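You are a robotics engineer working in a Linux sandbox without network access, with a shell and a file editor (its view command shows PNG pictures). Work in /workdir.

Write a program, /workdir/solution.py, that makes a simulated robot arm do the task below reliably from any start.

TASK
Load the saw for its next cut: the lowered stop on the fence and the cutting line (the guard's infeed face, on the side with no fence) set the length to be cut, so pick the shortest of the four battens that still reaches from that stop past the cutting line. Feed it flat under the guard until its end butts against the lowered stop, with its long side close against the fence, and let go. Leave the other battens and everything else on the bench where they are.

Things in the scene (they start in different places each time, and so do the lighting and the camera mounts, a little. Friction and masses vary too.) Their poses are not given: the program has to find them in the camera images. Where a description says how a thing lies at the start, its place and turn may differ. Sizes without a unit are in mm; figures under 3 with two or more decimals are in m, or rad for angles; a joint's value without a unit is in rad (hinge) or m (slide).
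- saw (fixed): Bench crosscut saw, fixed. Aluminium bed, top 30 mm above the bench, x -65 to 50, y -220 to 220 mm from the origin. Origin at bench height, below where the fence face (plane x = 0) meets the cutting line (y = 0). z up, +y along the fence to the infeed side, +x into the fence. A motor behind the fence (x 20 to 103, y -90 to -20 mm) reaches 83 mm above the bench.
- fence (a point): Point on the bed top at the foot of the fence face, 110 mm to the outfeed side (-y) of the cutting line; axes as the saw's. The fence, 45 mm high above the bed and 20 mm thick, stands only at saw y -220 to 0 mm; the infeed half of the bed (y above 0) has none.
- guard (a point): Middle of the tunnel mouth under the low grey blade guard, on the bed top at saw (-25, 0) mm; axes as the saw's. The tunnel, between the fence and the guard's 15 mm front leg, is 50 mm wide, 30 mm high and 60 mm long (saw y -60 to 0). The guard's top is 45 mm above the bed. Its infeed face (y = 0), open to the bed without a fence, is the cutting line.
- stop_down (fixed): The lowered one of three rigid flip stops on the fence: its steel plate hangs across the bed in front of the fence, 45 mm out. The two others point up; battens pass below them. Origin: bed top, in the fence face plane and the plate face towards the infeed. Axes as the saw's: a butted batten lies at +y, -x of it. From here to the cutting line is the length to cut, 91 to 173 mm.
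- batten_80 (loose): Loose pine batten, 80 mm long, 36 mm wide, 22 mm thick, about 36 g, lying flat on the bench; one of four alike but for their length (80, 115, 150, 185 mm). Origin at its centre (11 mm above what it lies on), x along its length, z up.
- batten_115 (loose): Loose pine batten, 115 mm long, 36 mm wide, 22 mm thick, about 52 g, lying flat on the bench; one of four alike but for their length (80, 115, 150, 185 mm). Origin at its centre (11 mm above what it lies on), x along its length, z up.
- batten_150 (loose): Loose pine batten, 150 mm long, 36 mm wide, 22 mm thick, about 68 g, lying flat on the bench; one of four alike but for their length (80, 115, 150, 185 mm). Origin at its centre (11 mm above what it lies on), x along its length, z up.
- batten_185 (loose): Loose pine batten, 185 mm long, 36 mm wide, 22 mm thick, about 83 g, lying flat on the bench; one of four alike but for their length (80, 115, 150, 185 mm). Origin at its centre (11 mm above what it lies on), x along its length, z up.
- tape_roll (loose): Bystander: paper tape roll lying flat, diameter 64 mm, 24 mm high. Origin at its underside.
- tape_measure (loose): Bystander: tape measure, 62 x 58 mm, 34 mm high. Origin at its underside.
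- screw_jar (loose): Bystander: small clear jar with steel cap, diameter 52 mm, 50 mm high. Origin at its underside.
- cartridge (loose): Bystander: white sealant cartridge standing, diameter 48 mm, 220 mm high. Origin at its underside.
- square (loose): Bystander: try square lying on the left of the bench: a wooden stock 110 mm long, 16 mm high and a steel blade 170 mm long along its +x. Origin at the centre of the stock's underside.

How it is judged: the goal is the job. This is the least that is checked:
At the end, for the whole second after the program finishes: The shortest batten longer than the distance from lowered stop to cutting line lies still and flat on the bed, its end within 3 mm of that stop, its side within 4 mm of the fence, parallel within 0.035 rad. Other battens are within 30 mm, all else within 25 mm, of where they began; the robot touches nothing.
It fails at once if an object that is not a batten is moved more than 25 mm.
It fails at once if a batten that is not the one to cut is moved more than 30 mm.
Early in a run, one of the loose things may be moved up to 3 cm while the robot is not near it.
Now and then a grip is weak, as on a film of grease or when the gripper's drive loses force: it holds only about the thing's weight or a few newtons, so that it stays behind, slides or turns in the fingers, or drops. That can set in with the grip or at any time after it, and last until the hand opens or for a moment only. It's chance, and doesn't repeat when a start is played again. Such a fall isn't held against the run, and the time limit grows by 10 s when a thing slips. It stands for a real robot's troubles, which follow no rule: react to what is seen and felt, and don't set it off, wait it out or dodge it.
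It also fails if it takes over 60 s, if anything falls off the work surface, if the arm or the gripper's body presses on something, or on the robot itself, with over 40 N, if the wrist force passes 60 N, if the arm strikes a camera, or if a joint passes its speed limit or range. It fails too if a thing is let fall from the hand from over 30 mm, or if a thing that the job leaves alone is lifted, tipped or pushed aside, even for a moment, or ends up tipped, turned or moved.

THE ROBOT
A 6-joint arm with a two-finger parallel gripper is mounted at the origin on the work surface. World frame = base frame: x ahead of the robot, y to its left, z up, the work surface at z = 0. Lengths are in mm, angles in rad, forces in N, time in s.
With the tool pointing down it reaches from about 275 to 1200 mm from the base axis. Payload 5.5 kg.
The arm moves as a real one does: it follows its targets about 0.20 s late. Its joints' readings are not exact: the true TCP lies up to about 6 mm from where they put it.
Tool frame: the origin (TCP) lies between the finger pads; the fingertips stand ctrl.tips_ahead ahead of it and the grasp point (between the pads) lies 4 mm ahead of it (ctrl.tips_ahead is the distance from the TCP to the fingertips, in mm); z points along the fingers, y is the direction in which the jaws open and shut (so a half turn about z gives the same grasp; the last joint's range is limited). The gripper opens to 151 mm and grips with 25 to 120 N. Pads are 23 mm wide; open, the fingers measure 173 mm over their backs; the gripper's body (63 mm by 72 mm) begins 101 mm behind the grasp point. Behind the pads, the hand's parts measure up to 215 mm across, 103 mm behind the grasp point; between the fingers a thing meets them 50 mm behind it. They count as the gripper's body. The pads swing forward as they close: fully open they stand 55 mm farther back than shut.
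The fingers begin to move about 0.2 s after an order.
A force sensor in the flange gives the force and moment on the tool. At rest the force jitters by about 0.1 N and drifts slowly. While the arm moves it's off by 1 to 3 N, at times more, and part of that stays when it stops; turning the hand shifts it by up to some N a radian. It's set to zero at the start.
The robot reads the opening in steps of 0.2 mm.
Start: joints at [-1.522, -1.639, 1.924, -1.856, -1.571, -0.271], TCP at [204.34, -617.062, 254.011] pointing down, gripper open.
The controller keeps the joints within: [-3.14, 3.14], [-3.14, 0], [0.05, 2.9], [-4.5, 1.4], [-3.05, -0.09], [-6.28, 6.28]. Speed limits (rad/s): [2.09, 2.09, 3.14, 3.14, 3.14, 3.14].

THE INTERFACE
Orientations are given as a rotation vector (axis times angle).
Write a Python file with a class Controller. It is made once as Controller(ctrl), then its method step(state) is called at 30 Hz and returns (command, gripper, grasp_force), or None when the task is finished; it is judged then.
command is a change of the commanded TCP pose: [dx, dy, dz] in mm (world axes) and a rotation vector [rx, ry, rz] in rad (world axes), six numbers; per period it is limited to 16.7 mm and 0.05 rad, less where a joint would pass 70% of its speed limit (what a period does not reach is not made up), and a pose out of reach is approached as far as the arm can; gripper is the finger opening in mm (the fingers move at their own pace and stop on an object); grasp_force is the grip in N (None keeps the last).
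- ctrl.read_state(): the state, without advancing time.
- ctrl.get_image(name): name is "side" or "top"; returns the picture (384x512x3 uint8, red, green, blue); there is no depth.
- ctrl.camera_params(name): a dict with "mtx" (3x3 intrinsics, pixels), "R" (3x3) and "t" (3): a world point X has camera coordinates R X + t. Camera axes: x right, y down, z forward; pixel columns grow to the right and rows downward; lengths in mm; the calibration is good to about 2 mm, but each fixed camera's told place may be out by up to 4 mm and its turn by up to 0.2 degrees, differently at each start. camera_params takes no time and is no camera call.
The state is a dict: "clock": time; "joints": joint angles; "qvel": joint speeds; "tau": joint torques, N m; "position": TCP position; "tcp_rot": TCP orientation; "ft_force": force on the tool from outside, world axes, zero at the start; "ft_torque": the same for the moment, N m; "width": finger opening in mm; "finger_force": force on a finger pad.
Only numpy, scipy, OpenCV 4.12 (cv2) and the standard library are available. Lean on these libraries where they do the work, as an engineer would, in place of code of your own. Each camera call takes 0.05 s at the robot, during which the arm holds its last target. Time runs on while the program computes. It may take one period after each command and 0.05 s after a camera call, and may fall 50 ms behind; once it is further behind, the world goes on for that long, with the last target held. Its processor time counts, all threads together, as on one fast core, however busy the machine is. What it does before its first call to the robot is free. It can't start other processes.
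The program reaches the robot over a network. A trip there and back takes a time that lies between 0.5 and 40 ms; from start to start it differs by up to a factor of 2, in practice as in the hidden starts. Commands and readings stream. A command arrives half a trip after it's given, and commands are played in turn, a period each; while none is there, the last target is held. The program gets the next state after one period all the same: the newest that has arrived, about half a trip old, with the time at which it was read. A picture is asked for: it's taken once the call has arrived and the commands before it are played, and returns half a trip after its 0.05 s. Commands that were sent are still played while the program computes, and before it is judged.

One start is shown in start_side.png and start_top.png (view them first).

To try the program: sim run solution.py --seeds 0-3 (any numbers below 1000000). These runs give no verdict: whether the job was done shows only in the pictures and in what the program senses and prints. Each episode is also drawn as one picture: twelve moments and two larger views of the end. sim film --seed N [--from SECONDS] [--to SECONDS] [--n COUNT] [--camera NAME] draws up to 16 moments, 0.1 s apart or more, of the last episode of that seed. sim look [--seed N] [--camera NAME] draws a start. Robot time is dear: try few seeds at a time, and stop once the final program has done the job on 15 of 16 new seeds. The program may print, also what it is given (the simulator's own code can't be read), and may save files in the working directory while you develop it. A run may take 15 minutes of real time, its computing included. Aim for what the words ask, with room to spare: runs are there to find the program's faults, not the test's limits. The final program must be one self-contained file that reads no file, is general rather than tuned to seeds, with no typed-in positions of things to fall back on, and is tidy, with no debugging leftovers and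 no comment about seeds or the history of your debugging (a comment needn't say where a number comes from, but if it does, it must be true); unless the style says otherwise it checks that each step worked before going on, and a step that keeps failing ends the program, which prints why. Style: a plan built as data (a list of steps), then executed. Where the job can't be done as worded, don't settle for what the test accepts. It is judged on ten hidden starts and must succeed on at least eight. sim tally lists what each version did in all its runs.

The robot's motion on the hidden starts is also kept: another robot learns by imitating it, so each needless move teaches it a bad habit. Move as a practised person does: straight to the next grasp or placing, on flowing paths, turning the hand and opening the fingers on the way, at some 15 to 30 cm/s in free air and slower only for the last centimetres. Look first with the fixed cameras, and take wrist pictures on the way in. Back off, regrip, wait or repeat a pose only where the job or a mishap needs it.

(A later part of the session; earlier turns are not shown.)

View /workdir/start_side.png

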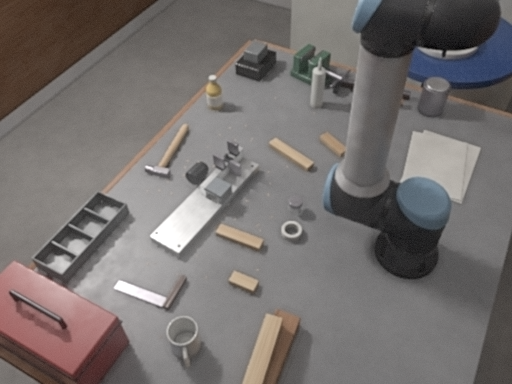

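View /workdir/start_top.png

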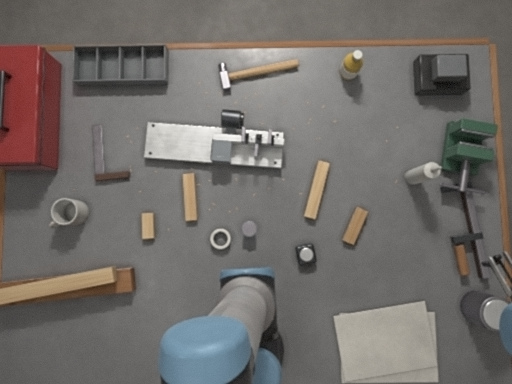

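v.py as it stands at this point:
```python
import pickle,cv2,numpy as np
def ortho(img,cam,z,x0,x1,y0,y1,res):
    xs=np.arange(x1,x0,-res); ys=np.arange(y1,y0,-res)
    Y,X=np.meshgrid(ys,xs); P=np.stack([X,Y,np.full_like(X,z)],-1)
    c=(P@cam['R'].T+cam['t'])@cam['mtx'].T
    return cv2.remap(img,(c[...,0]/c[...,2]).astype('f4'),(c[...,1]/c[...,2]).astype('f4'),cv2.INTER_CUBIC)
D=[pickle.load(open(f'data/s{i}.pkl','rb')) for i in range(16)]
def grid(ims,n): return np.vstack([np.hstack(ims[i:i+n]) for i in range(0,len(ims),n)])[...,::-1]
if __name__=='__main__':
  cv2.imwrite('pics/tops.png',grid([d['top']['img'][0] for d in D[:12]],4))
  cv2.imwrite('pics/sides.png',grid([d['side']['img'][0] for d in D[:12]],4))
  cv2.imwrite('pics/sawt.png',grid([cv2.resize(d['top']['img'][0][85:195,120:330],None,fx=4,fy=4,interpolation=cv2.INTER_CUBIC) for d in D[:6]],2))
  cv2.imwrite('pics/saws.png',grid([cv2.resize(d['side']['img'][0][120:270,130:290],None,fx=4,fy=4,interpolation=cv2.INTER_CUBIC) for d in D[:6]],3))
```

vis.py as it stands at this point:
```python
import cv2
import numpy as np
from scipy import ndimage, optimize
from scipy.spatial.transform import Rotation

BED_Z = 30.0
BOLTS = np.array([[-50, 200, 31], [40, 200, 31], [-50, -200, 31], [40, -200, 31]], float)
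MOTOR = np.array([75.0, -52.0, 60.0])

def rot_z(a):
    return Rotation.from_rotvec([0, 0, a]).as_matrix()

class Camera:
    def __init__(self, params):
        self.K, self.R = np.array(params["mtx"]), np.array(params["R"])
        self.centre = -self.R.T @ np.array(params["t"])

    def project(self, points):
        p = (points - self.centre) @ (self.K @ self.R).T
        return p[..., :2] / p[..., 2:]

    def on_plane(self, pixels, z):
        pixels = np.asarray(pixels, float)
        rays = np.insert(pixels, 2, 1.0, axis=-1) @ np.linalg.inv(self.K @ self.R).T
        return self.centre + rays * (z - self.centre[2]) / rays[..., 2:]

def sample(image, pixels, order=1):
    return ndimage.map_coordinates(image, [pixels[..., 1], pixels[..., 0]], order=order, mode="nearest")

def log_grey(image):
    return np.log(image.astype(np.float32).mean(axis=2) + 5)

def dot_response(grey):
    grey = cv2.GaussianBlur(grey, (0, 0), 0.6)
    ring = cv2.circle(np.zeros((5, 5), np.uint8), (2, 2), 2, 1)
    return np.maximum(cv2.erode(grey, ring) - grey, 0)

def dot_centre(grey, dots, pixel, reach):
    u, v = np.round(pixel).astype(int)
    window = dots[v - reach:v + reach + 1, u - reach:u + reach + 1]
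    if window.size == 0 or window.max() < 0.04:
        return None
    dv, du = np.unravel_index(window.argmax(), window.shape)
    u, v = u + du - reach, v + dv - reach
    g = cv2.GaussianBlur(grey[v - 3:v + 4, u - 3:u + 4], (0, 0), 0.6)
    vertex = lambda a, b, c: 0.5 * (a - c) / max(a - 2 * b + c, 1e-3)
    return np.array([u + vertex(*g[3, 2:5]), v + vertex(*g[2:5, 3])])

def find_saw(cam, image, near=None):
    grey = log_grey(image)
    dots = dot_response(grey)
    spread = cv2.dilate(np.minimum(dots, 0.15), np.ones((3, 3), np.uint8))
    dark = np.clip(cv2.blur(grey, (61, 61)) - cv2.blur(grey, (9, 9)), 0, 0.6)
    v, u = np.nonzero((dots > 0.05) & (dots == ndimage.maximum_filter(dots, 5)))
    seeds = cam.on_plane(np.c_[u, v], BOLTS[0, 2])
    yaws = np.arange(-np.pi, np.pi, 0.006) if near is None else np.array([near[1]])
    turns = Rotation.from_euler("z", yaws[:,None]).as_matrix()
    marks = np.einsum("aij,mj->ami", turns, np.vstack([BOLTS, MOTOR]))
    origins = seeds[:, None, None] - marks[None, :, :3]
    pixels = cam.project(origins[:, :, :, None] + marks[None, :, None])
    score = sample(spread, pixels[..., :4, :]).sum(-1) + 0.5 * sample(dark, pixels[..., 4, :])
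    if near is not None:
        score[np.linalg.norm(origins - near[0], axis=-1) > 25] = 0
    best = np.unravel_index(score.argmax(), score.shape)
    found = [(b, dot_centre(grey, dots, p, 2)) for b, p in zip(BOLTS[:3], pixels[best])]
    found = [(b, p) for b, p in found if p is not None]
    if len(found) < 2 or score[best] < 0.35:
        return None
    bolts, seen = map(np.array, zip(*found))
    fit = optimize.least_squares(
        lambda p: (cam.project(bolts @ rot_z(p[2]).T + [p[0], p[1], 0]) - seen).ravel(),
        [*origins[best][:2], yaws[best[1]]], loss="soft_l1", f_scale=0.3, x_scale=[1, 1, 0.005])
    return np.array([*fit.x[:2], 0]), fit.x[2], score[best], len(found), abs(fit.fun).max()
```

```bash
cd /workdir; cat > solution.py <<'E'
"""Load the saw: pick the shortest batten that is long enough, feed it to the lowered stop.

The fixed cameras find the saw (by its bolt heads), the lowered stop and the battens.
The bed, the fence and the stop are then found by touch. The batten ends up almost
wholly past the guard's face, so it is fed in as far as the fingers can follow, and
pushed the rest of the way by its end. Units: mm, rad, N, s.
"""
import itertools
from collections import deque, namedtuple

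import cv2
import numpy as np
from scipy import ndimage, optimize, special
from scipy.spatial.transform import Rotation

PERIOD = 1 / 30
X, Y, Z = np.eye(3)

# The saw, in its own frame.
BED_Z = 30.0
BOLTS = np.array([[-50, 200, 31], [40, 200, 31], [-50, -200, 31], [40, -200, 31]], float)
MOTOR = np.array([75.0, -52.0, 60.0])
GUARD = ([-65, -60, 30], [20, 0, 75])
TUNNEL_X = -25.0
CUT_RANGE = (91, 173)

# The battens.
LENGTHS = (80, 115, 150, 185)
WIDTH, THICKNESS = 36.0, 22.0
WOOD_LEVEL = 0.09           # least woodness of a pixel that shows wood

# The hand.
PAD_HALF = 11.5
GRIP_FORCE = 30.0
OPEN_TO_GRASP, OPEN_TO_SLIDE, OPEN_TO_PUSH = 62.0, 52.0, 10.0
GRASP_HEIGHT = 17.0         # TCP above the centre of the batten it holds
GUARD_STANDOFF = 31.0       # nearest the upright hand's TCP comes to the guard
PUSH_LEAN = 0.15            # keeps the finger links clear of the guard

# Motion.
FAST, NEAR, FEED, CREEP = 280.0, 120.0, 70.0, 7.0
ACCELERATION = 800.0
TURN_RATE = 1.2
CARRY_Z = 125.0
BASE_KEEP_OUT = 370.0
KNOCK_FORCE = 15.0
ATTEMPTS = 4


class Mishap(Exception):
    """A step did not work; the job can be taken up again."""


class GiveUp(Exception):
    """The job cannot go on."""


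# ---------------------------------------------------------------- geometry

def turn(axis, angle):
    return Rotation.from_rotvec(axis * angle)


def hand_down(yaw):
    return turn(Z, yaw) * turn(X, np.pi)


def box(low, high):
    return np.array(list(itertools.product(*zip(low, high))), float)


def batten_box(length):
    half = np.array([length, WIDTH, THICKNESS]) / 2
    return box(-half, half)


class Pose(namedtuple("Pose", "position rotation")):
    def world(self, points):
        return np.asarray(points, float) @ self.rotation.as_matrix().T + self.position

    def local(self, points):
        return (np.asarray(points, float) - self.position) @ self.rotation.as_matrix()

    def axis(self, direction):
        return self.rotation.apply(direction)

    @property
    def yaw(self):
        x, y, _ = self.axis(X)
        return np.arctan2(y, x)


def detour(start, end, keep_outs):
    """Points from start to end, bowed sideways around the (centre, radius) circles."""
    s = np.linspace(0, 1, 40)[:, None]
    line = start + s * (end - start)
    side = np.cross(Z, end - start)
    side /= max(np.linalg.norm(side), 1e-6)
    bows = np.array(list(itertools.product(np.arange(-300, 301, 20.0), repeat=2)))
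    shapes = np.hstack([3 * s * (1 - s) ** 2, 3 * s ** 2 * (1 - s)])
    paths = line + (bows @ shapes.T)[..., None] * side
    cost = np.linalg.norm(np.diff(paths, axis=1), axis=2).sum(axis=1) + 1e-3 * abs(bows).sum(axis=1)
    for centre, radius in keep_outs:
        distance = np.linalg.norm(paths[..., :2] - centre[:2], axis=2)
        cost += 20 * np.maximum(radius - distance.min(axis=1), 0)
    return paths[cost.argmin()]


def trajectory(start, points, rotation, speed, first, last, rounding, turning):
    """Poses, one per period, along a polyline with rounded corners.

    first and last are the speeds at its ends; turning gives the lengths at its two
    ends over which the hand does not turn.
    """
    points = np.vstack([start.position, *points])
    along = np.r_[0, np.cumsum(np.linalg.norm(np.diff(points, axis=0), axis=1) + 1e-6)]
    s, ds = np.linspace(0, along[-1], 300, retstep=True)
    path = np.column_stack([np.interp(s, along, column) for column in points.T])
    padded = np.pad(path, ((299, 299), (0, 0)), "reflect", reflect_type="odd")
    path = ndimage.gaussian_filter1d(padded, min(rounding / ds, 60), axis=0)[299:-299]

    spin = (rotation * start.rotation.inv()).as_rotvec()
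    before, after = np.minimum(turning, 0.4 * s[-1])
    share = np.clip((s - before) / (s[-1] - before - after), 0, 1)
    share = share ** 2 * (3 - 2 * share)

    steps = np.linalg.norm(np.diff(path, axis=0), axis=1) + 1e-9
    bend = np.linalg.norm(np.gradient(np.gradient(path, ds, axis=0), ds, axis=0), axis=1)
    v = np.minimum(speed, np.sqrt(ACCELERATION / (bend + 1e-9)))
    v = np.minimum(v, TURN_RATE / (np.linalg.norm(spin) * np.gradient(share, ds) + 1e-9))
    v[0], v[-1] = min(v[0], first), min(v[-1], last)
    for i in range(len(steps)):
        v[i + 1] = min(v[i + 1], np.sqrt(v[i] ** 2 + 2 * ACCELERATION * steps[i]))
    for i in reversed(range(len(steps))):
        v[i] = min(v[i], np.sqrt(v[i + 1] ** 2 + ACCELERATION * steps[i]))
    times = np.r_[0, np.cumsum(2 * steps / (v[1:] + v[:-1]))]
    ticks = np.linspace(0, times[-1], int(np.ceil(times[-1] / PERIOD)) + 1)[1:]
    rows = np.column_stack([np.interp(ticks, times, column) for column in (*path.T, share)])
    return (Pose(row[:3], turn(spin, row[3]) * start.rotation) for row in rows)


def arm_spheres(hand, opening):
    """Centres and radii of spheres that cover the arm, with the hand about upright."""
    head = hand.world(-377 * Z)
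    plane = turn(Z, np.arctan2(head[1], head[0]) - np.arcsin(174 / np.hypot(*head[:2])))
    out, side = plane.apply(X), plane.apply(Y)
    shoulder, wrist = 181 * Z, head - 120 * out - 174 * side
    span = np.linalg.norm(wrist - shoulder)
    rise = np.arccos((613 ** 2 + span ** 2 - 572 ** 2) / (2 * 613 * span))
    elbow = shoulder + turn(side, -rise).apply(wrist - shoulder) * 613 / span
    capsules = [(0 * Z, shoulder, 95), (shoulder, shoulder + 200 * side, 95),
                (shoulder + 176 * side, elbow + 176 * side, 70),
                (elbow + 20 * side, elbow + 190 * side, 85),
                (elbow + 39 * side, wrist + 39 * side, 52), (wrist + 20 * side, head - 120 * out, 55),
                (head - 135 * out, head, 55), (hand.world(-392 * Z), hand.world(-140 * Z), 55)]
    for jaw in (Y, -Y):
        pad = jaw * (opening / 2 + 5)
        capsules += [(hand.world(pad + 12 * Z), hand.world(pad - 15 * Z), 13),
                     (hand.world(pad - 28 * Z), hand.world(25 * jaw - 110 * Z), 27)]
    centres = np.vstack([np.linspace(a, b, 12) for a, b, _ in capsules])
    return centres, np.repeat([radius for *_, radius in capsules], 12)


# ---------------------------------------------------------------- vision

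class Camera:
    SHAPE = (384, 512)

    def __init__(self, params):
        self.K, self.R = np.array(params["mtx"]), np.array(params["R"])
        self.centre = -self.R.T @ np.array(params["t"])

    def project(self, points):
        p = (points - self.centre) @ (self.K @ self.R).T
        return p[..., :2] / p[..., 2:]

    def on_plane(self, pixels, z):
        rays = np.insert(np.asarray(pixels, float), 2, 1, axis=-1) @ np.linalg.inv(self.K @ self.R).T
        return self.centre + rays * (z - self.centre[2]) / rays[..., 2:]

    def outline(self, corners):
        pixels = self.project(corners)
        return pixels[cv2.convexHull(pixels.astype(np.float32), returnPoints=False).ravel()]

    def mask(self, solids, spheres=None):
        """Pixels covered by convex solids and spheres, with a margin for blur."""
        mask = np.zeros(self.SHAPE, np.uint8)
        for corners in solids:
            cv2.fillConvexPoly(mask, np.round(self.outline(corners)).astype(np.int32), 1)
        if spheres is not None:
            centres, radii = spheres
            radii = radii * self.K[0, 0] / ((centres - self.centre) @ self.R[2])
            for u, v, radius in np.round(np.c_[self.project(centres), radii]).astype(int).tolist():
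                cv2.circle(mask, (u, v), radius, 1, -1)
        return cv2.dilate(mask, cv2.getStructuringElement(cv2.MORPH_ELLIPSE, (5, 5))) > 0


View = namedtuple("View", "camera wood hidden")


def sample(image, pixels, order=1):
    return ndimage.map_coordinates(image, [pixels[..., 1], pixels[..., 0]], order=order, mode="nearest")


def grid(xs, ys, zs):
    return np.stack(np.meshgrid(xs, ys, zs, indexing="ij"), axis=-1).astype(float)


def log_grey(image):
    return np.log(image.astype(np.float32) @ np.full(3, 1 / 3, np.float32) + 5)


def edges(image):
    return ndimage.gaussian_gradient_magnitude(log_grey(image), 0.8)


def woodness(image):
    """Red over blue, relative to the bench and independent of the shading."""
    red, _, blue = cv2.split(image.astype(np.float32))
    wood = (red - blue) / (cv2.GaussianBlur(red + blue, (0, 0), 1.5) + 10)
    return wood - np.median(wood[::4, ::4])


def dot_response(grey):
    """How much darker each pixel is than all of a small ring around it."""
    grey = cv2.GaussianBlur(grey, (0, 0), 0.6)
    ring = cv2.circle(np.zeros((5, 5), np.uint8), (2, 2), 2, 1)
    return np.maximum(cv2.erode(grey, ring) - grey, 0)


def find_saw(camera, image):
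    """Rough pose of the saw: the pattern of its bolt heads, with the dark motor beside it."""
    grey = log_grey(image)
    dots = dot_response(grey)
    spread = cv2.dilate(np.minimum(dots, 0.15), np.ones((3, 3), np.uint8))
    dark = np.clip(cv2.blur(grey, (61, 61)) - cv2.blur(grey, (9, 9)), 0, 0.4)
    v, u = np.nonzero((dots > 0.05) & (dots == ndimage.maximum_filter(dots, 5)))
    turns = turn(Z, np.arange(-np.pi, np.pi, 0.006)[:, None])
    marks = np.einsum("aij,mj->ami", turns.as_matrix(), np.vstack([BOLTS, MOTOR]))
    origins = camera.on_plane(np.c_[u, v], BOLTS[0, 2])[:, None, None] - marks[None, :, :3]
    pixels = camera.project(origins[:, :, :, None] + marks[None, :, None])
    score = sample(spread, pixels[..., :4, :]).sum(axis=-1) + 0.5 * sample(dark, pixels[..., 4, :])
    if score.max(initial=0) < 0.4:
        raise GiveUp("the saw is not to be seen")
    best = np.unravel_index(score.argmax(), score.shape)
    return Pose(origins[best], turns[int(best[1])])


def refine_saw(camera, image, rough, reach, free_yaw):
    """Centre the three bolt heads that nothing hides, searching within reach of a rough pose."""
    grey = log_grey(image)
    shifts = np.arange(-reach, reach + 1.0)
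    shifts = grid(shifts, shifts, 0).reshape(-1, 1, 3)
    spots = cv2.GaussianBlur(cv2.morphologyEx(grey, cv2.MORPH_BLACKHAT, np.ones((5, 5), np.uint8)), (0, 0), 0.8)
    pixels = camera.project(rough.world(BOLTS[:3]) + shifts)
    score = np.sqrt(sample(dot_response(grey) + 0.3 * np.minimum(spots, 0.2), pixels)).sum(axis=1)
    spline = ndimage.spline_filter(spots)

    def pose(p):
        return Pose(rough.position + [p[0], p[1], 0], turn(Z, free_yaw * p[2] / 200) * rough.rotation)

    def cost(p):
        at = camera.project(pose(p).world(BOLTS[:3]))
        return -ndimage.map_coordinates(spline, at.T[::-1], prefilter=False).sum()

    start = shifts[score.argmax(), 0]
    simplex = start + np.vstack([np.zeros(3), np.eye(3)])
    return pose(optimize.minimize(cost, start, method="Nelder-Mead",
                                  options={"initial_simplex": simplex, "xatol": 0.05}).x)


def find_cut_length(camera, image, saw):
    """Distance from the cutting line to the lowered stop.

    From above, the lowered stop shows its whole black clamp on the fence, with the
    edge of its plate in front of it; a raised plate hides most of its clamp.
    """
    grey = log_grey(image)
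    cuts = np.arange(60.0, 210.0)

    def profile(xs, z):
        return sample(grey, camera.project(saw.world(grid(xs, -cuts, z)))).mean(axis=(0, 2))

    def plate(xs, z):
        slope = abs(ndimage.gaussian_filter1d(profile(xs, z), 1, order=1))
        return np.log(np.roll(ndimage.uniform_filter1d(slope, 17), -5) + 0.005)

    clamp = np.roll(ndimage.percentile_filter(profile(np.arange(0, 21, 2), 85), 85, 15), -9)
    score = -clamp + 0.3 * plate(np.arange(-40, -10, 2), 72) - 0.15 * plate(np.arange(22, 32, 2), 125)
    score[(cuts < CUT_RANGE[0] - 3) | (cuts > CUT_RANGE[1] + 3)] = -np.inf
    return cuts[score.argmax()]


def find_cartridge(cameras, images):
    """Foot of the one tall bystander: the upright column that is bright in both views."""
    feet = grid(np.arange(200, 800, 10), np.arange(-700, 700, 10), 0).reshape(-1, 1, 3)
    column = feet + np.arange(60, 181, 30)[:, None] * Z
    score = 0
    for name, camera in cameras.items():
        blue = np.log(cv2.blur(images[name][..., 2].astype(np.float32), (3, 3)) + 5)
        across = np.cross(Z, feet - camera.centre)
        across *= 36 / np.linalg.norm(across, axis=-1, keepdims=True)
        left, middle, right = (sample(blue, camera.project(column + k * across)) for k in (-1, 0, 1))
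        score = score + np.clip(middle - np.maximum(left, right), -0.1, 0.25).mean(axis=1)
    return feet[score.argmax(), 0]


def wood_bars(view):
    """(rough pose, length) of each patch of wood that is about as wide as a batten."""
    patches = ((view.wood > WOOD_LEVEL) & ~view.hidden).astype(np.uint8)
    patches = cv2.morphologyEx(patches, cv2.MORPH_OPEN, cv2.getStructuringElement(cv2.MORPH_ELLIPSE, (5, 5)))
    bars = []
    for contour in cv2.findContours(patches, cv2.RETR_LIST, cv2.CHAIN_APPROX_NONE)[0]:
        points = view.camera.on_plane(contour[:, 0], THICKNESS / 2)[:, :2]
        centre, (a, b), angle = cv2.minAreaRect(points.astype(np.float32))
        if 18 < min(a, b) < 60 and 55 < max(a, b) < 210:
            yaw = np.radians(angle if a > b else angle + 90)
            bars.append((Pose(np.array([*centre, THICKNESS / 2]), turn(Z, yaw)), max(a, b)))
    return bars


def fit_batten(views, length, guess, slack, margin=8, blur=1.6):
    """Fit a batten's outline to the wood in the views; returns its pose and the misfit.

    slack says how far the guess may be off in x, y, z, yaw, pitch and roll (0: not at
    all). The misfit is near 0 for a match, and 1 or more if no such batten shows.
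    """
    corners, slack = batten_box(length), np.array(slack, float)
    free = slack > 0
    patches = []
    for camera, wood, hidden in views:
        near = cv2.dilate(camera.mask([guess.world(corners)]).astype(np.uint8), np.ones((2 * margin - 3,) * 2))
        v, u = np.nonzero(near.astype(bool) & ~hidden)
        v, u = (index[(u + v) % 2 == 0] for index in (v, u))
        values = wood[v, u]
        is_wood = values > WOOD_LEVEL
        if 12 < is_wood.sum() < len(values):
            low, high = np.median(values[~is_wood]), np.percentile(values[is_wood], 80)
            patches.append((camera, np.c_[u, v].astype(float), np.clip((values - low) / (high - low), 0, 1)))
    if not patches:
        return guess, np.inf

    def pose(p):
        change = np.zeros(6)
        change[free] = p * slack[free]
        tilt = Rotation.from_rotvec([change[5], change[4], 0])
        return Pose(guess.position + change[:3], turn(Z, change[3]) * guess.rotation * tilt)

    def residuals(p):
        solid, parts = pose(p).world(corners), [0.3 * p]
        for camera, pixels, seen in patches:
            outline = camera.outline(solid)
            sides = np.roll(outline, -1, axis=0) - outline
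            inward = sides[:, ::-1] * [-1, 1] / np.linalg.norm(sides, axis=1, keepdims=True)
            depth = (inward @ pixels.T - (inward * outline).sum(axis=1, keepdims=True)).min(axis=0)
            parts.append(special.ndtr(depth / blur) - seen)
        return np.concatenate(parts)

    fit = optimize.least_squares(residuals, np.zeros(free.sum()), ftol=1e-3, max_nfev=30)
    return pose(fit.x), 2 * fit.cost / sum((seen ** 2).sum() for *_, seen in patches)


FLAT = (20, 20, 0, 0.3, 0, 0)
SLID = (20, 20, 0, 0, 0, 0)
TUMBLED = (20, 20, 15, 0.3, 0.3, 0.1)
GOOD_FIT = 0.12


def find_battens(view, image):
    """Pose of each batten, by its length."""
    grey = log_grey(image)
    paleness = grey - cv2.blur(grey, (61, 61))
    found = {length: [] for length in LENGTHS}
    for guess, seen_length in wood_bars(view):
        if sample(paleness, view.camera.project(guess.position[None]))[0] > -0.2:
            fits = [(*fit_batten([view], n, guess, FLAT), n) for n in LENGTHS if abs(n - seen_length) < 25]
            if fits:
                pose, misfit, length = min(fits, key=lambda fit: fit[1])
                found[length].append((misfit, pose))
    best = {length: min(fits, key=lambda fit: fit[0]) for length, fits in found.items() if fits}
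    return {length: pose for length, (misfit, pose) in best.items() if misfit < GOOD_FIT}


class Scene:
    """What the cameras know of the bench."""

    def __init__(self, ctrl):
        self.ctrl = ctrl
        self.cameras = {name: Camera(ctrl.camera_params(name)) for name in ("top", "side")}
        images = {name: np.mean([ctrl.get_image(name) for _ in range(2)], axis=0) for name in self.cameras}
        top, side = self.cameras.values()

        # Each camera's told place is a little out: shift both until they agree on the saw.
        from_top = refine_saw(top, images["top"], find_saw(top, images["top"]), 4, True)
        from_side = refine_saw(side, images["side"], from_top, 18, False)
        self.saw = Pose(0.6 * from_top.position + 0.4 * from_side.position, from_top.rotation)
        top.centre += self.saw.position - from_top.position
        side.centre += self.saw.position - from_side.position

        self.cut = find_cut_length(top, images["top"], self.saw)
        self.length = min(length for length in LENGTHS if length > self.cut)
        self.others = find_battens(View(top, woodness(images["top"]), top.mask([])), images["top"])
        if self.length not in self.others:
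            raise GiveUp(f"the {self.length} mm batten is not to be seen")
        self.batten = self.others.pop(self.length)
        self.cartridge = find_cartridge(self.cameras, images)
        self.clutter = edges(images["top"])

    def views(self, state, around):
        """Fresh views from the cameras that can see some of a batten lying at around."""
        arm = arm_spheres(Pose(state["position"], Rotation.from_rotvec(state["tcp_rot"])), state["width"])
        solids = [pose.world(batten_box(length)) for length, pose in self.others.items()]
        solids.append(self.saw.world(box(*GUARD)))
        spine = around.world(np.linspace(-X, X, 20) * self.length / 2)
        pictures = []
        for name, camera in self.cameras.items():
            hidden = camera.mask(solids, arm)
            if sample(hidden, camera.project(spine), order=0).mean() < 0.85:
                pictures.append((camera, self.ctrl.get_image(name), hidden))
        return [View(camera, woodness(image), hidden) for camera, image, hidden in pictures]

    def track(self, state, guess, slack, margin=8):
        """Update the batten's pose from a close guess."""
        views = self.views(state, guess)
        pose, misfit = fit_batten(views, self.length, guess, slack, margin)
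        if np.linalg.norm(pose.position - guess.position) > 8 or misfit > GOOD_FIT:
            pose, misfit = fit_batten(views, self.length, pose, slack, 5)
        if misfit > GOOD_FIT:
            raise Mishap("the batten is not seen where it should be")
        self.batten = pose

    def search(self, state):
        """Find the batten near where it was last known, however it has come to lie."""
        views = self.views(state, self.batten)
        fits = []
        for view in views:
            for guess, _ in wood_bars(view):
                if np.linalg.norm((guess.position - self.batten.position)[:2]) < 200:
                    for roll in (0, np.pi / 2):
                        pose = Pose(guess.position + 12 * Z, guess.rotation * turn(X, roll))
                        pose, _ = fit_batten(views, self.length, pose, TUMBLED, 12)
                        fits.append(fit_batten(views, self.length, pose, TUMBLED, 5))
            if fits and min(misfit for _, misfit in fits) < GOOD_FIT:
                self.batten = min(fits, key=lambda fit: fit[1])[0]
                return
        raise Mishap("the batten is not to be found")

    def lookout(self, hand):
        """The nearest place for the hand that leaves the batten's surroundings in view."""
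        spread = np.linspace(-90, 90, 5)
        area = grid(spread, spread, 0).reshape(-1, 3) + self.batten.position * [1, 1, 0]
        places = grid([-120, 0, 120], np.arange(-300, 301, 75), 0).reshape(-1, 3)
        places += [*hand.position[:2], CARRY_Z + 60]
        way = np.linspace(0, 1, 10)[1:, None]

        def cost(place):
            passing = np.linalg.norm((hand.position + way * (place - hand.position) - self.cartridge)[:, :2], axis=1)
            arm = arm_spheres(Pose(place, hand.rotation), OPEN_TO_GRASP)
            hidden = sum(sample(c.mask([], arm), c.project(area), order=0).mean() for c in self.cameras.values())
            return 800 * hidden + np.linalg.norm(place - hand.position) + 50 * max(140 - passing.min(), 0)

        return min((place for place in places if np.hypot(*place[:2]) > BASE_KEEP_OUT), key=cost)

    def in_tunnel(self):
        ends = self.saw.local(self.batten.world(np.outer([-0.5, 0.5], X) * self.length))
        x, y, z = ends[ends[:, 1].argmin()]
        return abs(x - TUNNEL_X) < 15 and y < 3 and abs(z - BED_Z - THICKNESS / 2) < 10

    def grasp_offset(self):
        """Where along the batten to hold it: near the middle, with room for the fingers."""
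        if self.in_tunnel():
            short = max(GUARD_STANDOFF - self.saw.local(self.batten.position)[1], 0)
            return short * np.sign(self.batten.axis(X) @ self.saw.axis(Y))
        beside = np.linspace(OPEN_TO_GRASP / 2, OPEN_TO_GRASP / 2 + 20, 8)

        def cost(offset):
            fingers = grid(offset + np.linspace(-20, 20, 14), np.r_[beside, -beside], THICKNESS / 2)
            busy = sample(self.clutter, self.cameras["top"].project(self.batten.world(fingers)))
            return np.clip(busy - 0.02, 0, 0.04).mean() + 1.5e-4 * abs(offset)

        return min(np.linspace(-1, 1, 7) * self.length / 7, key=cost)


# ---------------------------------------------------------------- the job

class Controller:
    def __init__(self, ctrl):
        self.ctrl = ctrl
        self.state = ctrl.read_state()
        self.target = self.hand
        self.opening = self.state["width"]
        self.forces = deque(maxlen=10)
        self.holding = None     # the batten's centre in the tool frame, while it is held
        self.bed_z = None       # TCP height with the held batten on the bed
        self.scene = None
        self.program = self.run()

    def step(self, state):
        self.state = state
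        self.forces.append(np.array(state["ft_force"]))
        before = self.target
        pose = next(self.program, None)
        if pose is None:
            return None
        self.target = pose
        spin = (pose.rotation * before.rotation.inv()).as_rotvec()
        return np.r_[pose.position - before.position, spin], self.opening, GRIP_FORCE

    def plan(self):
        """The steps that remain, for the batten as it lies now."""
        pick = [self.reach, self.descend, self.grip]
        place = [self.carry, self.touch_bed]
        load = [self.feed, self.touch_fence, self.release]
        butt = [self.get_behind, self.push_to_stop, self.withdraw]
        scene = self.scene
        if not scene.in_tunnel():
            return pick + place + load + butt
        if abs(scene.grasp_offset()) < scene.length / 2 - 5:
            return pick + load + butt
        return [self.reach, self.descend] + butt

    def run(self):
        try:
            self.scene = Scene(self.ctrl)
            print(f"cut length {self.scene.cut:.0f} mm: loading the {self.scene.length} mm batten")
            for attempt in range(ATTEMPTS):
                try:
                    if attempt:
                        yield from self.execute([self.set_down, self.look_again])
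                    yield from self.execute(self.plan())
                    print("the saw is loaded")
                    return
                except Mishap as mishap:
                    print(f"{self.state['clock']:.1f} s: {mishap}")
            yield from self.set_down()
            raise GiveUp(f"{ATTEMPTS} attempts have failed")
        except (GiveUp, Mishap) as reason:
            print(f"giving up: {reason}")

    def execute(self, steps):
        for step in steps:
            try:
                yield from step()
            except Mishap as mishap:
                raise Mishap(f"step {step.__name__} failed: {mishap}") from None

    # ------------------------------------------------------------ motion

    @property
    def hand(self):
        return Pose(np.array(self.state["position"]), Rotation.from_rotvec(self.state["tcp_rot"]))

    def held_batten(self):
        return Pose(self.hand.world(self.holding), turn(Z, self.hand.yaw))

    def check_hold(self):
        if self.holding is not None and self.state["width"] < self.held_width - 5:
            self.scene.batten = self.held_batten()
            self.holding = None
            raise Mishap("the batten slipped out of the fingers")

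    def wait(self, seconds, until=lambda: False):
        for _ in range(round(seconds / PERIOD)):
            if until():
                return True
            yield self.target
        return until()

    def recoil(self, back):
        """Take back the commands the arm has not yet followed, and back off by a vector."""
        goal = self.hand.position + back
        for position in np.linspace(self.target.position, goal,
                                    2 + int(np.linalg.norm(goal - self.target.position) / 10))[1:]:
            yield Pose(position, self.target.rotation)

    def glide(self, points, rotation=None, speed=FAST, first=0.0, last=0.0, rounding=18.0,
              turning=(0, 0), limit=KNOCK_FORCE):
        """Move through the points, watching the grip and the wrist force."""
        rotation = self.target.rotation if rotation is None else rotation
        for pose in trajectory(self.target, points, rotation, speed, first, last, rounding, turning):
            self.check_hold()
            knock = self.forces[-1] - self.forces[0]
            if np.linalg.norm(knock) > limit and knock @ (pose.position - self.hand.position) < 0:
                yield from self.recoil(3 * knock / np.linalg.norm(knock))
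                yield from self.wait(0.4)
                raise Mishap(f"the hand met something ({np.linalg.norm(knock):.0f} N)")
            yield pose

    def touch(self, direction, reach, force, speed=CREEP, clearance=0.3):
        """Creep along a direction until the force resists; end just clear of the contact."""
        rest = np.median(self.forces, axis=0)
        for _ in range(round(reach / (speed * PERIOD))):
            self.check_hold()
            resisting = (rest - self.forces[-1]) @ direction
            if resisting > force:
                contact = self.hand.position
                yield from self.recoil(-direction * (clearance + 0.15 * speed))
                yield Pose(contact - direction * clearance, self.target.rotation)
                return
            if resisting < force / 2:
                rest += 0.1 * (self.forces[-1] - rest)
            yield Pose(self.target.position + direction * speed * PERIOD, self.target.rotation)
        raise Mishap("nothing was felt where it should be")

    def along_fence(self, yaw):
        """Of the two hand yaws that lay a batten along the fence, the nearer to yaw."""
        fence = self.scene.saw.yaw + np.pi / 2
        return fence + np.pi * np.round((yaw - fence) / np.pi)

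    def grasp_pose(self):
        batten, now = self.scene.batten, self.target.yaw
        yaw = batten.yaw + np.pi * np.round((now - batten.yaw) / np.pi)
        position = batten.world(self.scene.grasp_offset() * X)
        floor = BED_Z if self.scene.in_tunnel() else 0
        position[2] = max(position[2], floor + THICKNESS / 2) + GRASP_HEIGHT
        return Pose(position, hand_down(yaw))

    # ------------------------------------------------------------ steps

    def reach(self):
        """Swing over to the batten, turning the hand and setting the fingers on the way."""
        self.opening = OPEN_TO_GRASP
        grasp = self.grasp_pose()
        keep_outs = [(np.zeros(3), BASE_KEEP_OUT), (self.scene.cartridge, 160)]
        way = detour(self.target.position, grasp.position + 110 * Z, keep_outs)
        yield from self.glide([way, grasp.position + 65 * Z], grasp.rotation, last=40, rounding=25, turning=(0, 20))

    def descend(self):
        """Look again, since the batten may have been moved, and straddle it."""
        self.scene.track(self.state, self.scene.batten, FLAT, margin=14)
        grasp = self.grasp_pose()
        yield from self.glide([grasp.position + 45 * Z, grasp.position], grasp.rotation, NEAR,
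                              first=40, rounding=6, turning=(0, 35))

    def grip(self):
        self.opening = 0.0
        widths = deque(maxlen=4)

        def closed():
            widths.append(self.state["width"])
            return widths[0] < OPEN_TO_GRASP - 8 and np.ptp(widths) < 0.3

        yield from self.wait(1.5, closed)
        self.held_width = self.state["width"]
        if abs(self.held_width - WIDTH) > 3:
            raise Mishap(f"the fingers closed to {self.held_width:.0f} mm")
        self.holding = self.hand.local(self.scene.batten.position) * X + GRASP_HEIGHT * Z
        self.bed_z = self.target.position[2]

    def carry(self):
        """Lift the batten, and bring it down in line with the tunnel, just short of the bed."""
        scene, start = self.scene, self.target.position
        rotation = hand_down(self.along_fence(self.target.yaw))
        centre = scene.saw.world([TUNNEL_X, scene.length / 2 + 25, BED_Z + THICKNESS / 2])
        end = centre - rotation.apply(self.holding)
        sweep = scene.length / 2 + abs(self.holding[0])
        keep_outs = [(np.zeros(3), BASE_KEEP_OUT), (scene.cartridge, sweep + 60)]
        keep_outs += [(scene.saw.world([0, -cut, 0]), sweep + 25) for cut in np.linspace(*CUT_RANGE, 3)]
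        way = detour(np.r_[start[:2], CARRY_Z], np.r_[end[:2], CARRY_Z], keep_outs)
        yield from self.glide([way, end + 16 * Z], rotation, last=50, turning=(65, 35))
        yield from self.glide([end + 6 * Z], speed=30, first=30, last=CREEP, limit=8)

    def touch_bed(self):
        yield from self.touch(-Z, 16, 5, clearance=1.5)
        self.bed_z = self.target.position[2] - 1.5

    def feed(self):
        """See how the batten lies to the tunnel, and feed it in as far as the hand can go."""
        scene, saw = self.scene, self.scene.saw
        guess = self.held_batten()
        guess.position[2] = BED_Z + THICKNESS / 2
        scene.track(self.state, guess, SLID)
        hand, batten = saw.local(self.target.position), saw.local(scene.batten.position)
        x, z = hand[0] + TUNNEL_X - batten[0], self.bed_z + 1.5
        mouth = hand[1] - (batten[1] - scene.length / 2)
        rotation = hand_down(self.along_fence(self.target.yaw))
        if hand[1] > mouth + 8:
            yield from self.glide([saw.world([x + 1, mouth + 5, z])], rotation, FEED, last=25)
            yield from self.glide([saw.world([x + 1, mouth - 7, z])], speed=25, first=25, last=25, limit=8)
        yield from self.glide([saw.world([x + 3.5, GUARD_STANDOFF, z])], rotation, FEED, first=25, limit=8)

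    def touch_fence(self):
        yield from self.touch(self.scene.saw.axis(X), 12, 3, clearance=0.6)

    def release(self):
        guess = self.held_batten()
        self.holding, self.opening = None, OPEN_TO_SLIDE
        yield self.target
        along = self.scene.saw.local(guess.position)[1]
        guess.position[:] = self.scene.saw.world([-WIDTH / 2, along, BED_Z + THICKNESS / 2])
        self.scene.batten = guess
        self.scene.track(self.state, guess, SLID)
        if not (yield from self.wait(1.0, lambda: self.state["width"] > WIDTH + 2)):
            raise Mishap("the fingers do not open")
        if not self.scene.in_tunnel():
            raise Mishap("the batten is not in the tunnel")

    def pusher_lead(self):
        """How far the leaning fingertips reach ahead of the TCP along the fence."""
        return PAD_HALF * np.cos(PUSH_LEAN) + self.ctrl.tips_ahead * np.sin(PUSH_LEAN)

    def get_behind(self):
        """Slide back off the batten's end and bring the fingers together behind it."""
        scene, saw = self.scene, self.scene.saw
        end = saw.local(scene.batten.position)[1] + scene.length / 2
        place = [saw.local(self.target.position)[0], end + self.pusher_lead() + 14, self.bed_z + 4]
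        lean = turn(saw.axis(X), -PUSH_LEAN) * hand_down(self.along_fence(self.target.yaw))
        yield from self.glide([saw.world(place)], lean, 180)
        self.opening = OPEN_TO_PUSH
        if not (yield from self.wait(1.0, lambda: self.state["width"] < WIDTH - 8)):
            raise Mishap("the fingers are not behind the batten")

    def push_to_stop(self):
        scene, saw = self.scene, self.scene.saw
        x, _, z = saw.local(self.target.position)
        butted = scene.length - scene.cut + self.pusher_lead()
        yield from self.glide([saw.world([x, butted + 12, z])], speed=FEED, last=10, limit=8)
        yield from self.touch(-saw.axis(Y), 26, 4, speed=10)

    def withdraw(self):
        saw, start = self.scene.saw, self.target.position
        back = start + 25 * saw.axis(Y)
        yield from self.glide([back, back + 20 * saw.axis(Y) + 60 * Z], speed=180, rounding=10, limit=np.inf)

    def set_down(self):
        """After a mishap: lower what is still held onto whatever is below it, and let go."""
        if self.holding is not None:
            yield from self.touch(-Z, self.target.position[2] - GRASP_HEIGHT, 3, speed=12)
            self.scene.batten = self.held_batten()
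            self.holding = None
        self.opening = OPEN_TO_GRASP
        yield from self.wait(1.0, lambda: self.state["width"] > WIDTH + 6)

    def look_again(self):
        place = self.scene.lookout(self.target)
        yield from self.glide([np.r_[self.target.position[:2], place[2]], place],
                              hand_down(self.target.yaw), turning=(50, 0))
        yield from self.wait(0.25)
        self.scene.search(self.state)
E
cat > t1.py <<'E'
from v import D,grid as G
from solution import *
import solution as S,time
np.set_printoptions(suppress=True,linewidth=200,precision=1)
class C:
    def __init__(s,d): s.d=d;s.k=0
    def camera_params(s,n): return s.d[n]['cam']
    def get_image(s,n): s.k+=1; return s.d[n]['img'][s.k%3]
st=dict(position=np.array([204.3,-617,254]),tcp_rot=[-2.5468,1.8394,0],width=151)
ims=[]
for i,d in enumerate(D):
    t=time.process_time();sc=Scene(C(d));t=time.process_time()-t
    print(i,round(t,2),sc.saw.position,round(sc.saw.yaw,4),(sc.cameras['top'].centre-Camera(d['top']['cam']).centre)/.4,sc.cut,sc.length,sc.cartridge)
    al={**sc.others,sc.length:sc.batten}; im=d['top']['img'][0].copy(); cam=sc.cameras['top']
    for L,p in sorted(al.items()):
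        sc.length=L;sc.batten=p;sc.others={k:v for k,v in al.items() if k!=L}
        r=[fit_batten([v],L,p,FLAT) for v in sc.views(st,p)]; o=sc.grasp_offset()
        print('    ',L,p.position[:2],round(o),[((q.position-p.position)[:2],round(float(q.yaw-p.yaw),3),round(float(m),3)) for q,m in r])
        for k in(1,-1): cv2.polylines(im,[(cam.outline(p.world(box([o-12,k*31,0],[o+12,k*42,11])))*16).astype('i4')],1,(255,0,0),1,16,4)
    cv2.circle(im,tuple(cam.project(sc.cartridge).astype(int).tolist()),8,(0,255,0)); ims.append(im[90:290,50:460])
cv2.imwrite('pics/t.png',cv2.resize(G(ims,4),None,fx=1.25,fy=1.25))
E
python3 t1.py
```

View /workdir/pics/t.png

```text
0 0.45 [709.1  65.2   0. ] -0.1186 [-11.3   3.    0. ] 126.0 150 [ 510. -490.    0.]
     80 [ -86.1 -812.7] 0 [(array([-0.1,  0. ]), -0.001, 0.004), (array([ 0.4, 20.3]), -6.055, 0.836)]
     115 [473.3 126.5] 0 [(array([-0., -0.]), -0.0, 0.025), (array([2., 0.]), -0.003, 0.009)]
     150 [471.7 442.8] 0 [(array([0., 0.]), 0.0, 0.02), (array([ 0.7, -2.8]), 0.008, 0.005)]
     185 [ 472.5 -123.6] 0 [(array([0., 0.]), 0.0, 0.023), (array([1.2, 1.4]), 0.004, 0.008)]
1 0.34 [542.8 145.1   0. ] 0.1057 [ 0.2 -7.2  0. ] 100.0 115 [230. 470.   0.]
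     80 [369.6 359. ] 0 [(array([ 0., -0.]), 0.0, 0.04), (array([0., 0.]), -0.006, 0.009)]
     115 [ 450.4 -327.4] 0 [(array([ 0., -0.]), 0.0, 0.018), (array([ 0.3, -0.8]), -0.004, 0.012)]
     150 [387.9 221.5] -14 [(array([-0.,  0.]), -0.0, 0.063), (array([-0.6, -0.5]), -0.004, 0.012)]
     185 [ 443.9 -119.6] 0 [(array([-0.,  0.]), 0.0, 0.036), (array([ 0.3, -0.3]), 0.002, 0.016)]
2 0.41 [569.8 -36.5   0. ] 0.0204 [ 0.2 -1.   0. ] 163.0 185 [ 520. -470.    0.]
     80 [428.4 130.1] 0 [(array([ 0., -0.]), 0.002, 0.025), (array([ 0.4, -0.4]), 0.014, 0.011)]
     115 [419.6 233.1] 0 [(array([-0.,  0.]), -0.0, 0.018), (array([0.4, 0.5]), -0.011, 0.006)]
     150 [419.1 -94.1] -21 [(array([-0., -0.]), -0.0, 0.017), (array([ 1.3, -1.5]), 0.002, 0.006)]
     185 [ 425.2 -315.1] 0 [(array([-0.,  0.]), -0.0, 0.016), (array([ 1. , -1.2]), 0.007, 0.006)]
3 0.36 [700.2  -5.    0. ] -0.1041 [-0.2  7.2  0. ] 99.0 115 [220. 500.   0.]
     80 [395.2  95.3] 0 [(array([-0., -0.]), 0.0, 0.014), (array([ 2.4, -2.6]), 0.026, 0.011)]
     115 [ 393.7 -337. ] 0 [(array([-0., -0.]), 0.0, 0.017), (array([ 3.6, -1.3]), 0.007, 0.014)]
     150 [ 474.9 -201.6] 7 [(array([-0., -0.]), -0.001, 0.012), (array([ 2.4, -0.1]), 0.005, 0.009)]
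     185 [438.5 349. ] 0 [(array([-0., -0.]), 0.0, 0.016), (array([-0.8, -2.9]), 0.007, 0.005)]
4 0.38 [531.9  45.9   0. ] -0.0968 [2.  4.7 0. ] 130.0 150 [ 460. -500.    0.]
     80 [397.1 116.5] 0 [(array([-0., -0.]), 0.001, 0.038), (array([2.1, 0.5]), -0.004, 0.019)]
     115 [377.3 328.9] 0 [(array([-0.,  0.]), 0.001, 0.017), (array([0.6, 0.2]), -0.001, 0.008)]
     150 [ 315.6 -381.5] 0 [(array([0., 0.]), -0.001, 0.028)]
     185 [ 377.2 -206.2] 0 [(array([-0.,  0.]), 0.0, 0.037), (array([2.2, 1.9]), -0.012, 0.019)]
5 0.47 [615.   18.2   0. ] -0.0561 [0.8 0.9 0. ] 127.0 150 [ 490. -500.    0.]
     80 [437.4 -98.1] 11 [(array([0., 0.]), -0.001, 0.027), (array([1.2, 1.3]), -0.02, 0.016)]
     115 [407.4 133.8] 16 [(array([0., 0.]), 0.0, 0.023), (array([ 0.5, -0.1]), 0.007, 0.008)]
     150 [ 425.8 -329.4] 0 [(array([ 0., -0.]), 0.0, 0.017), (array([1.2, 1.5]), 0.007, 0.007)]
     185 [453.4 420.3] 0 [(array([-0.,  0.]), 0.0, 0.009), (array([-1.3, -1.1]), 0.008, 0.008)]
6 0.37 [624.1  33.2   0. ] -0.0638 [3.1 3.7 0. ] 168.0 185 [200. 600.   0.]
     80 [473.5 -82.4] 11 [(array([0., 0.]), 0.001, 0.032), (array([ 3.4, -1.3]), -0.022, 0.008)]
     115 [424.6  78.9] 0 [(array([ 0., -0.]), -0.0, 0.024), (array([ 1.1, -1. ]), 0.015, 0.009)]
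     150 [ 381.4 -294.6] 0 [(array([0., 0.]), -0.0, 0.028), (array([ 1.2, -4.3]), -0.001, 0.01)]
     185 [396.6 327.5] 0 [(array([ 0., -0.]), -0.0, 0.015), (array([-0.8,  0.1]), -0.003, 0.024)]
7 0.33 [645.9 -22.4   0. ] -0.0271 [4.4 0.9 0. ] 138.0 150 [ 510. -500.    0.]
     80 [ 272.9 -113.9] 0 [(array([-0., -0.]), 0.0, 0.027)]
     115 [473.2 172.7] 0 [(array([-0., -0.]), 0.0, 0.017), (array([-0.2, -1.2]), -0.014, 0.012)]
     150 [ 355.8 -276.3] 0 [(array([ 0., -0.]), -0.0, 0.006), (array([-3.5,  0.3]), -0.004, 0.003)]
     185 [366.2 238.2] 0 [(array([-0.,  0.]), -0.0, 0.034), (array([-0.6,  0.1]), -0.007, 0.014)]
8 0.46 [676.3 172.7   0. ] 0.0667 [-4.4 -4.1  0. ] 133.0 150 [220. 530.   0.]
     80 [414.6 348.2] 0 [(array([-0.,  0.]), -0.0, 0.013), (array([ 0.4, -1.5]), 0.005, 0.009)]
     115 [ 371.3 -376.6] 0 [(array([ 0., -0.]), 0.0, 0.017), (array([ 1.9, -4.4]), 0.031, 0.02)]
     150 [519.2 131.3] 0 [(array([-0.,  0.]), -0.0, 0.011), (array([ 1.4, -1.7]), 0.004, 0.008)]
     185 [ 505.9 -192.2] 0 [(array([ 0., -0.]), -0.0, 0.015), (array([ 2.1, -1.8]), -0.001, 0.006)]
9 0.44 [677.4 -27.5   0. ] 0.065 [-8.7 10.3  0. ] 93.0 115 [ 500. -480.    0.]
     80 [460.  107.3] 0 [(array([-0., -0.]), -0.0, 0.034), (array([ 1.4, -0.1]), 0.018, 0.01)]
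     115 [ 425.4 -180.1] 0 [(array([0., 0.]), 0.0, 0.013), (array([3.3, 1.8]), 0.017, 0.012)]
     150 [402.6 391.1] 0 [(array([-0., -0.]), -0.0, 0.01), (array([ 1.1, -3.6]), 0.006, 0.013)]
     185 [ 463.4 -354. ] 0 [(array([ 0., -0.]), 0.0, 0.019), (array([2.4, 3.5]), 0.01, 0.007)]
10 0.39 [579.2 109.4   0. ] -0.1118 [7.9 0.7 0. ] 170.0 185 [220. 510.   0.]
     80 [ 442.8 -343.7] 0 [(array([0., 0.]), -0.001, 0.015), (array([-0.7, -0.8]), -0.01, 0.009)]
     115 [ 476.2 -221.3] 0 [(array([-0.,  0.]), -0.001, 0.012), (array([ 0.2, -1.6]), -0.003, 0.009)]
     150 [391.5 186.8] 0 [(array([ 0., -0.]), 0.0, 0.017), (array([ 0.6, -1. ]), 0.006, 0.014)]
     185 [426.  356.4] 0 [(array([ 0., -0.]), 0.0, 0.016), (array([ 0.9, -1.6]), -0.0, 0.017)]
11 0.46 [584.  -94.1   0. ] -0.0869 [-3.5  8.7  0. ] 119.0 150 [240. 450.   0.]
     80 [ 420.3 -326.2] 4 [(array([0., 0.]), 0.0, 0.016), (array([1. , 0.7]), -0.007, 0.011)]
     115 [329.5 323.8] 0 [(array([-0.,  0.]), -0.0, 0.012), (array([-0.4, -2.8]), -0.002, 0.134)]
     150 [ 392.1 -201. ] 0 [(array([0. , 0.1]), -0.0, 0.01), (array([ 2.6, -6.2]), 0.003, 0.012)]
     185 [391.2 185.8] 0 [(array([-0., -0.]), 0.0, 0.016), (array([-0.8, -1.7]), 0.003, 0.009)]
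12 0.43 [710.   15.6   0. ] -0.0803 [1.2 3.2 0. ] 101.0 115 [690. -20.   0.]
     80 [417.8 341.4] 11 [(array([-0.,  0.]), 0.001, 0.012), (array([-1.1, -2.7]), 0.027, 0.011)]
     115 [ 434.5 -183.4] -16 [(array([ 0., -0.]), -0.0, 0.013), (array([ 2.8, -2.4]), -0.016, 0.039)]
     150 [ 499.2 -246.1] 0 [(array([0., 0.]), 0.0, 0.014), (array([ 1.9, -1.4]), 0.022, 0.038)]
     185 [496.9 144.6] 0 [(array([-0.,  0.]), -0.0, 0.021), (array([ 1., -2.]), 0.002, 0.011)]
13 0.31 [662.7  51.5   0. ] -0.0577 [-7.8  0.7  0. ] 94.0 115 [ 550. -460.    0.]
     80 [ 456.1 -125.2] 0 [(array([-0., -0.]), 0.001, 0.021), (array([0.9, 0.7]), -0.005, 0.01)]
     115 [376.3 231.3] 0 [(array([ 0., -0.]), -0.0, 0.011), (array([ 1.8, -1.7]), -0.006, 0.011)]
     150 [ 481.4 -341.2] 0 [(array([0., 0.]), -0.0, 0.009), (array([0.5, 1.4]), 0.002, 0.007)]
     185 [376.  400.5] 0 [(array([-0.,  0.]), -0.0, 0.009), (array([ 2.6, -1.8]), 0.001, 0.006)]
14 0.62 [639.2 -38.1   0. ] 0.0886 [-23.6  25.5   0. ] 133.0 150 [ 580. -130.    0.]
     80 [420.3 361.7] 0 [(array([0., 0.]), -0.001, 0.016), (array([ 28.2, -28.6]), -0.007, 0.015)]
     115 [ 381.1 -254.5] 16 [(array([ 0., -0.]), 0.001, 0.022), (array([ 29.1, -31.1]), 0.002, 0.062)]
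     150 [ 408.6 -129.5] 0 [(array([ 0., -0.]), -0.0, 0.008), (array([ 29. , -30.3]), -0.013, 0.015)]
     185 [444.5 207.8] 0 [(array([-0.,  0.]), 0.0, 0.017), (array([ 27.1, -29.6]), 0.001, 0.133)]
15 0.31 [673.5 125.2   0. ] -0.1072 [-4.4  0.2  0. ] 126.0 150 [200. 600.   0.]
     80 [405.6 -89.6] 0 [(array([ 0., -0.]), 0.0, 0.024), (array([0.2, 0.9]), 0.069, 0.034)]
     115 [ 426.8 -314.5] 0 [(array([0., 0.]), -0.0, 0.016), (array([ 0.5, -4.2]), 0.0, 0.021)]
     150 [401.5 154.4] 0 [(array([-0., -0.]), 0.001, 0.015), (array([ 1.4, -0.2]), -0.003, 0.011)]
     185 [492.1 338.7] 0 [(array([-0., -0.]), 0.0, 0.015), (array([ 1.4, -1.4]), -0.001, 0.036)]
```

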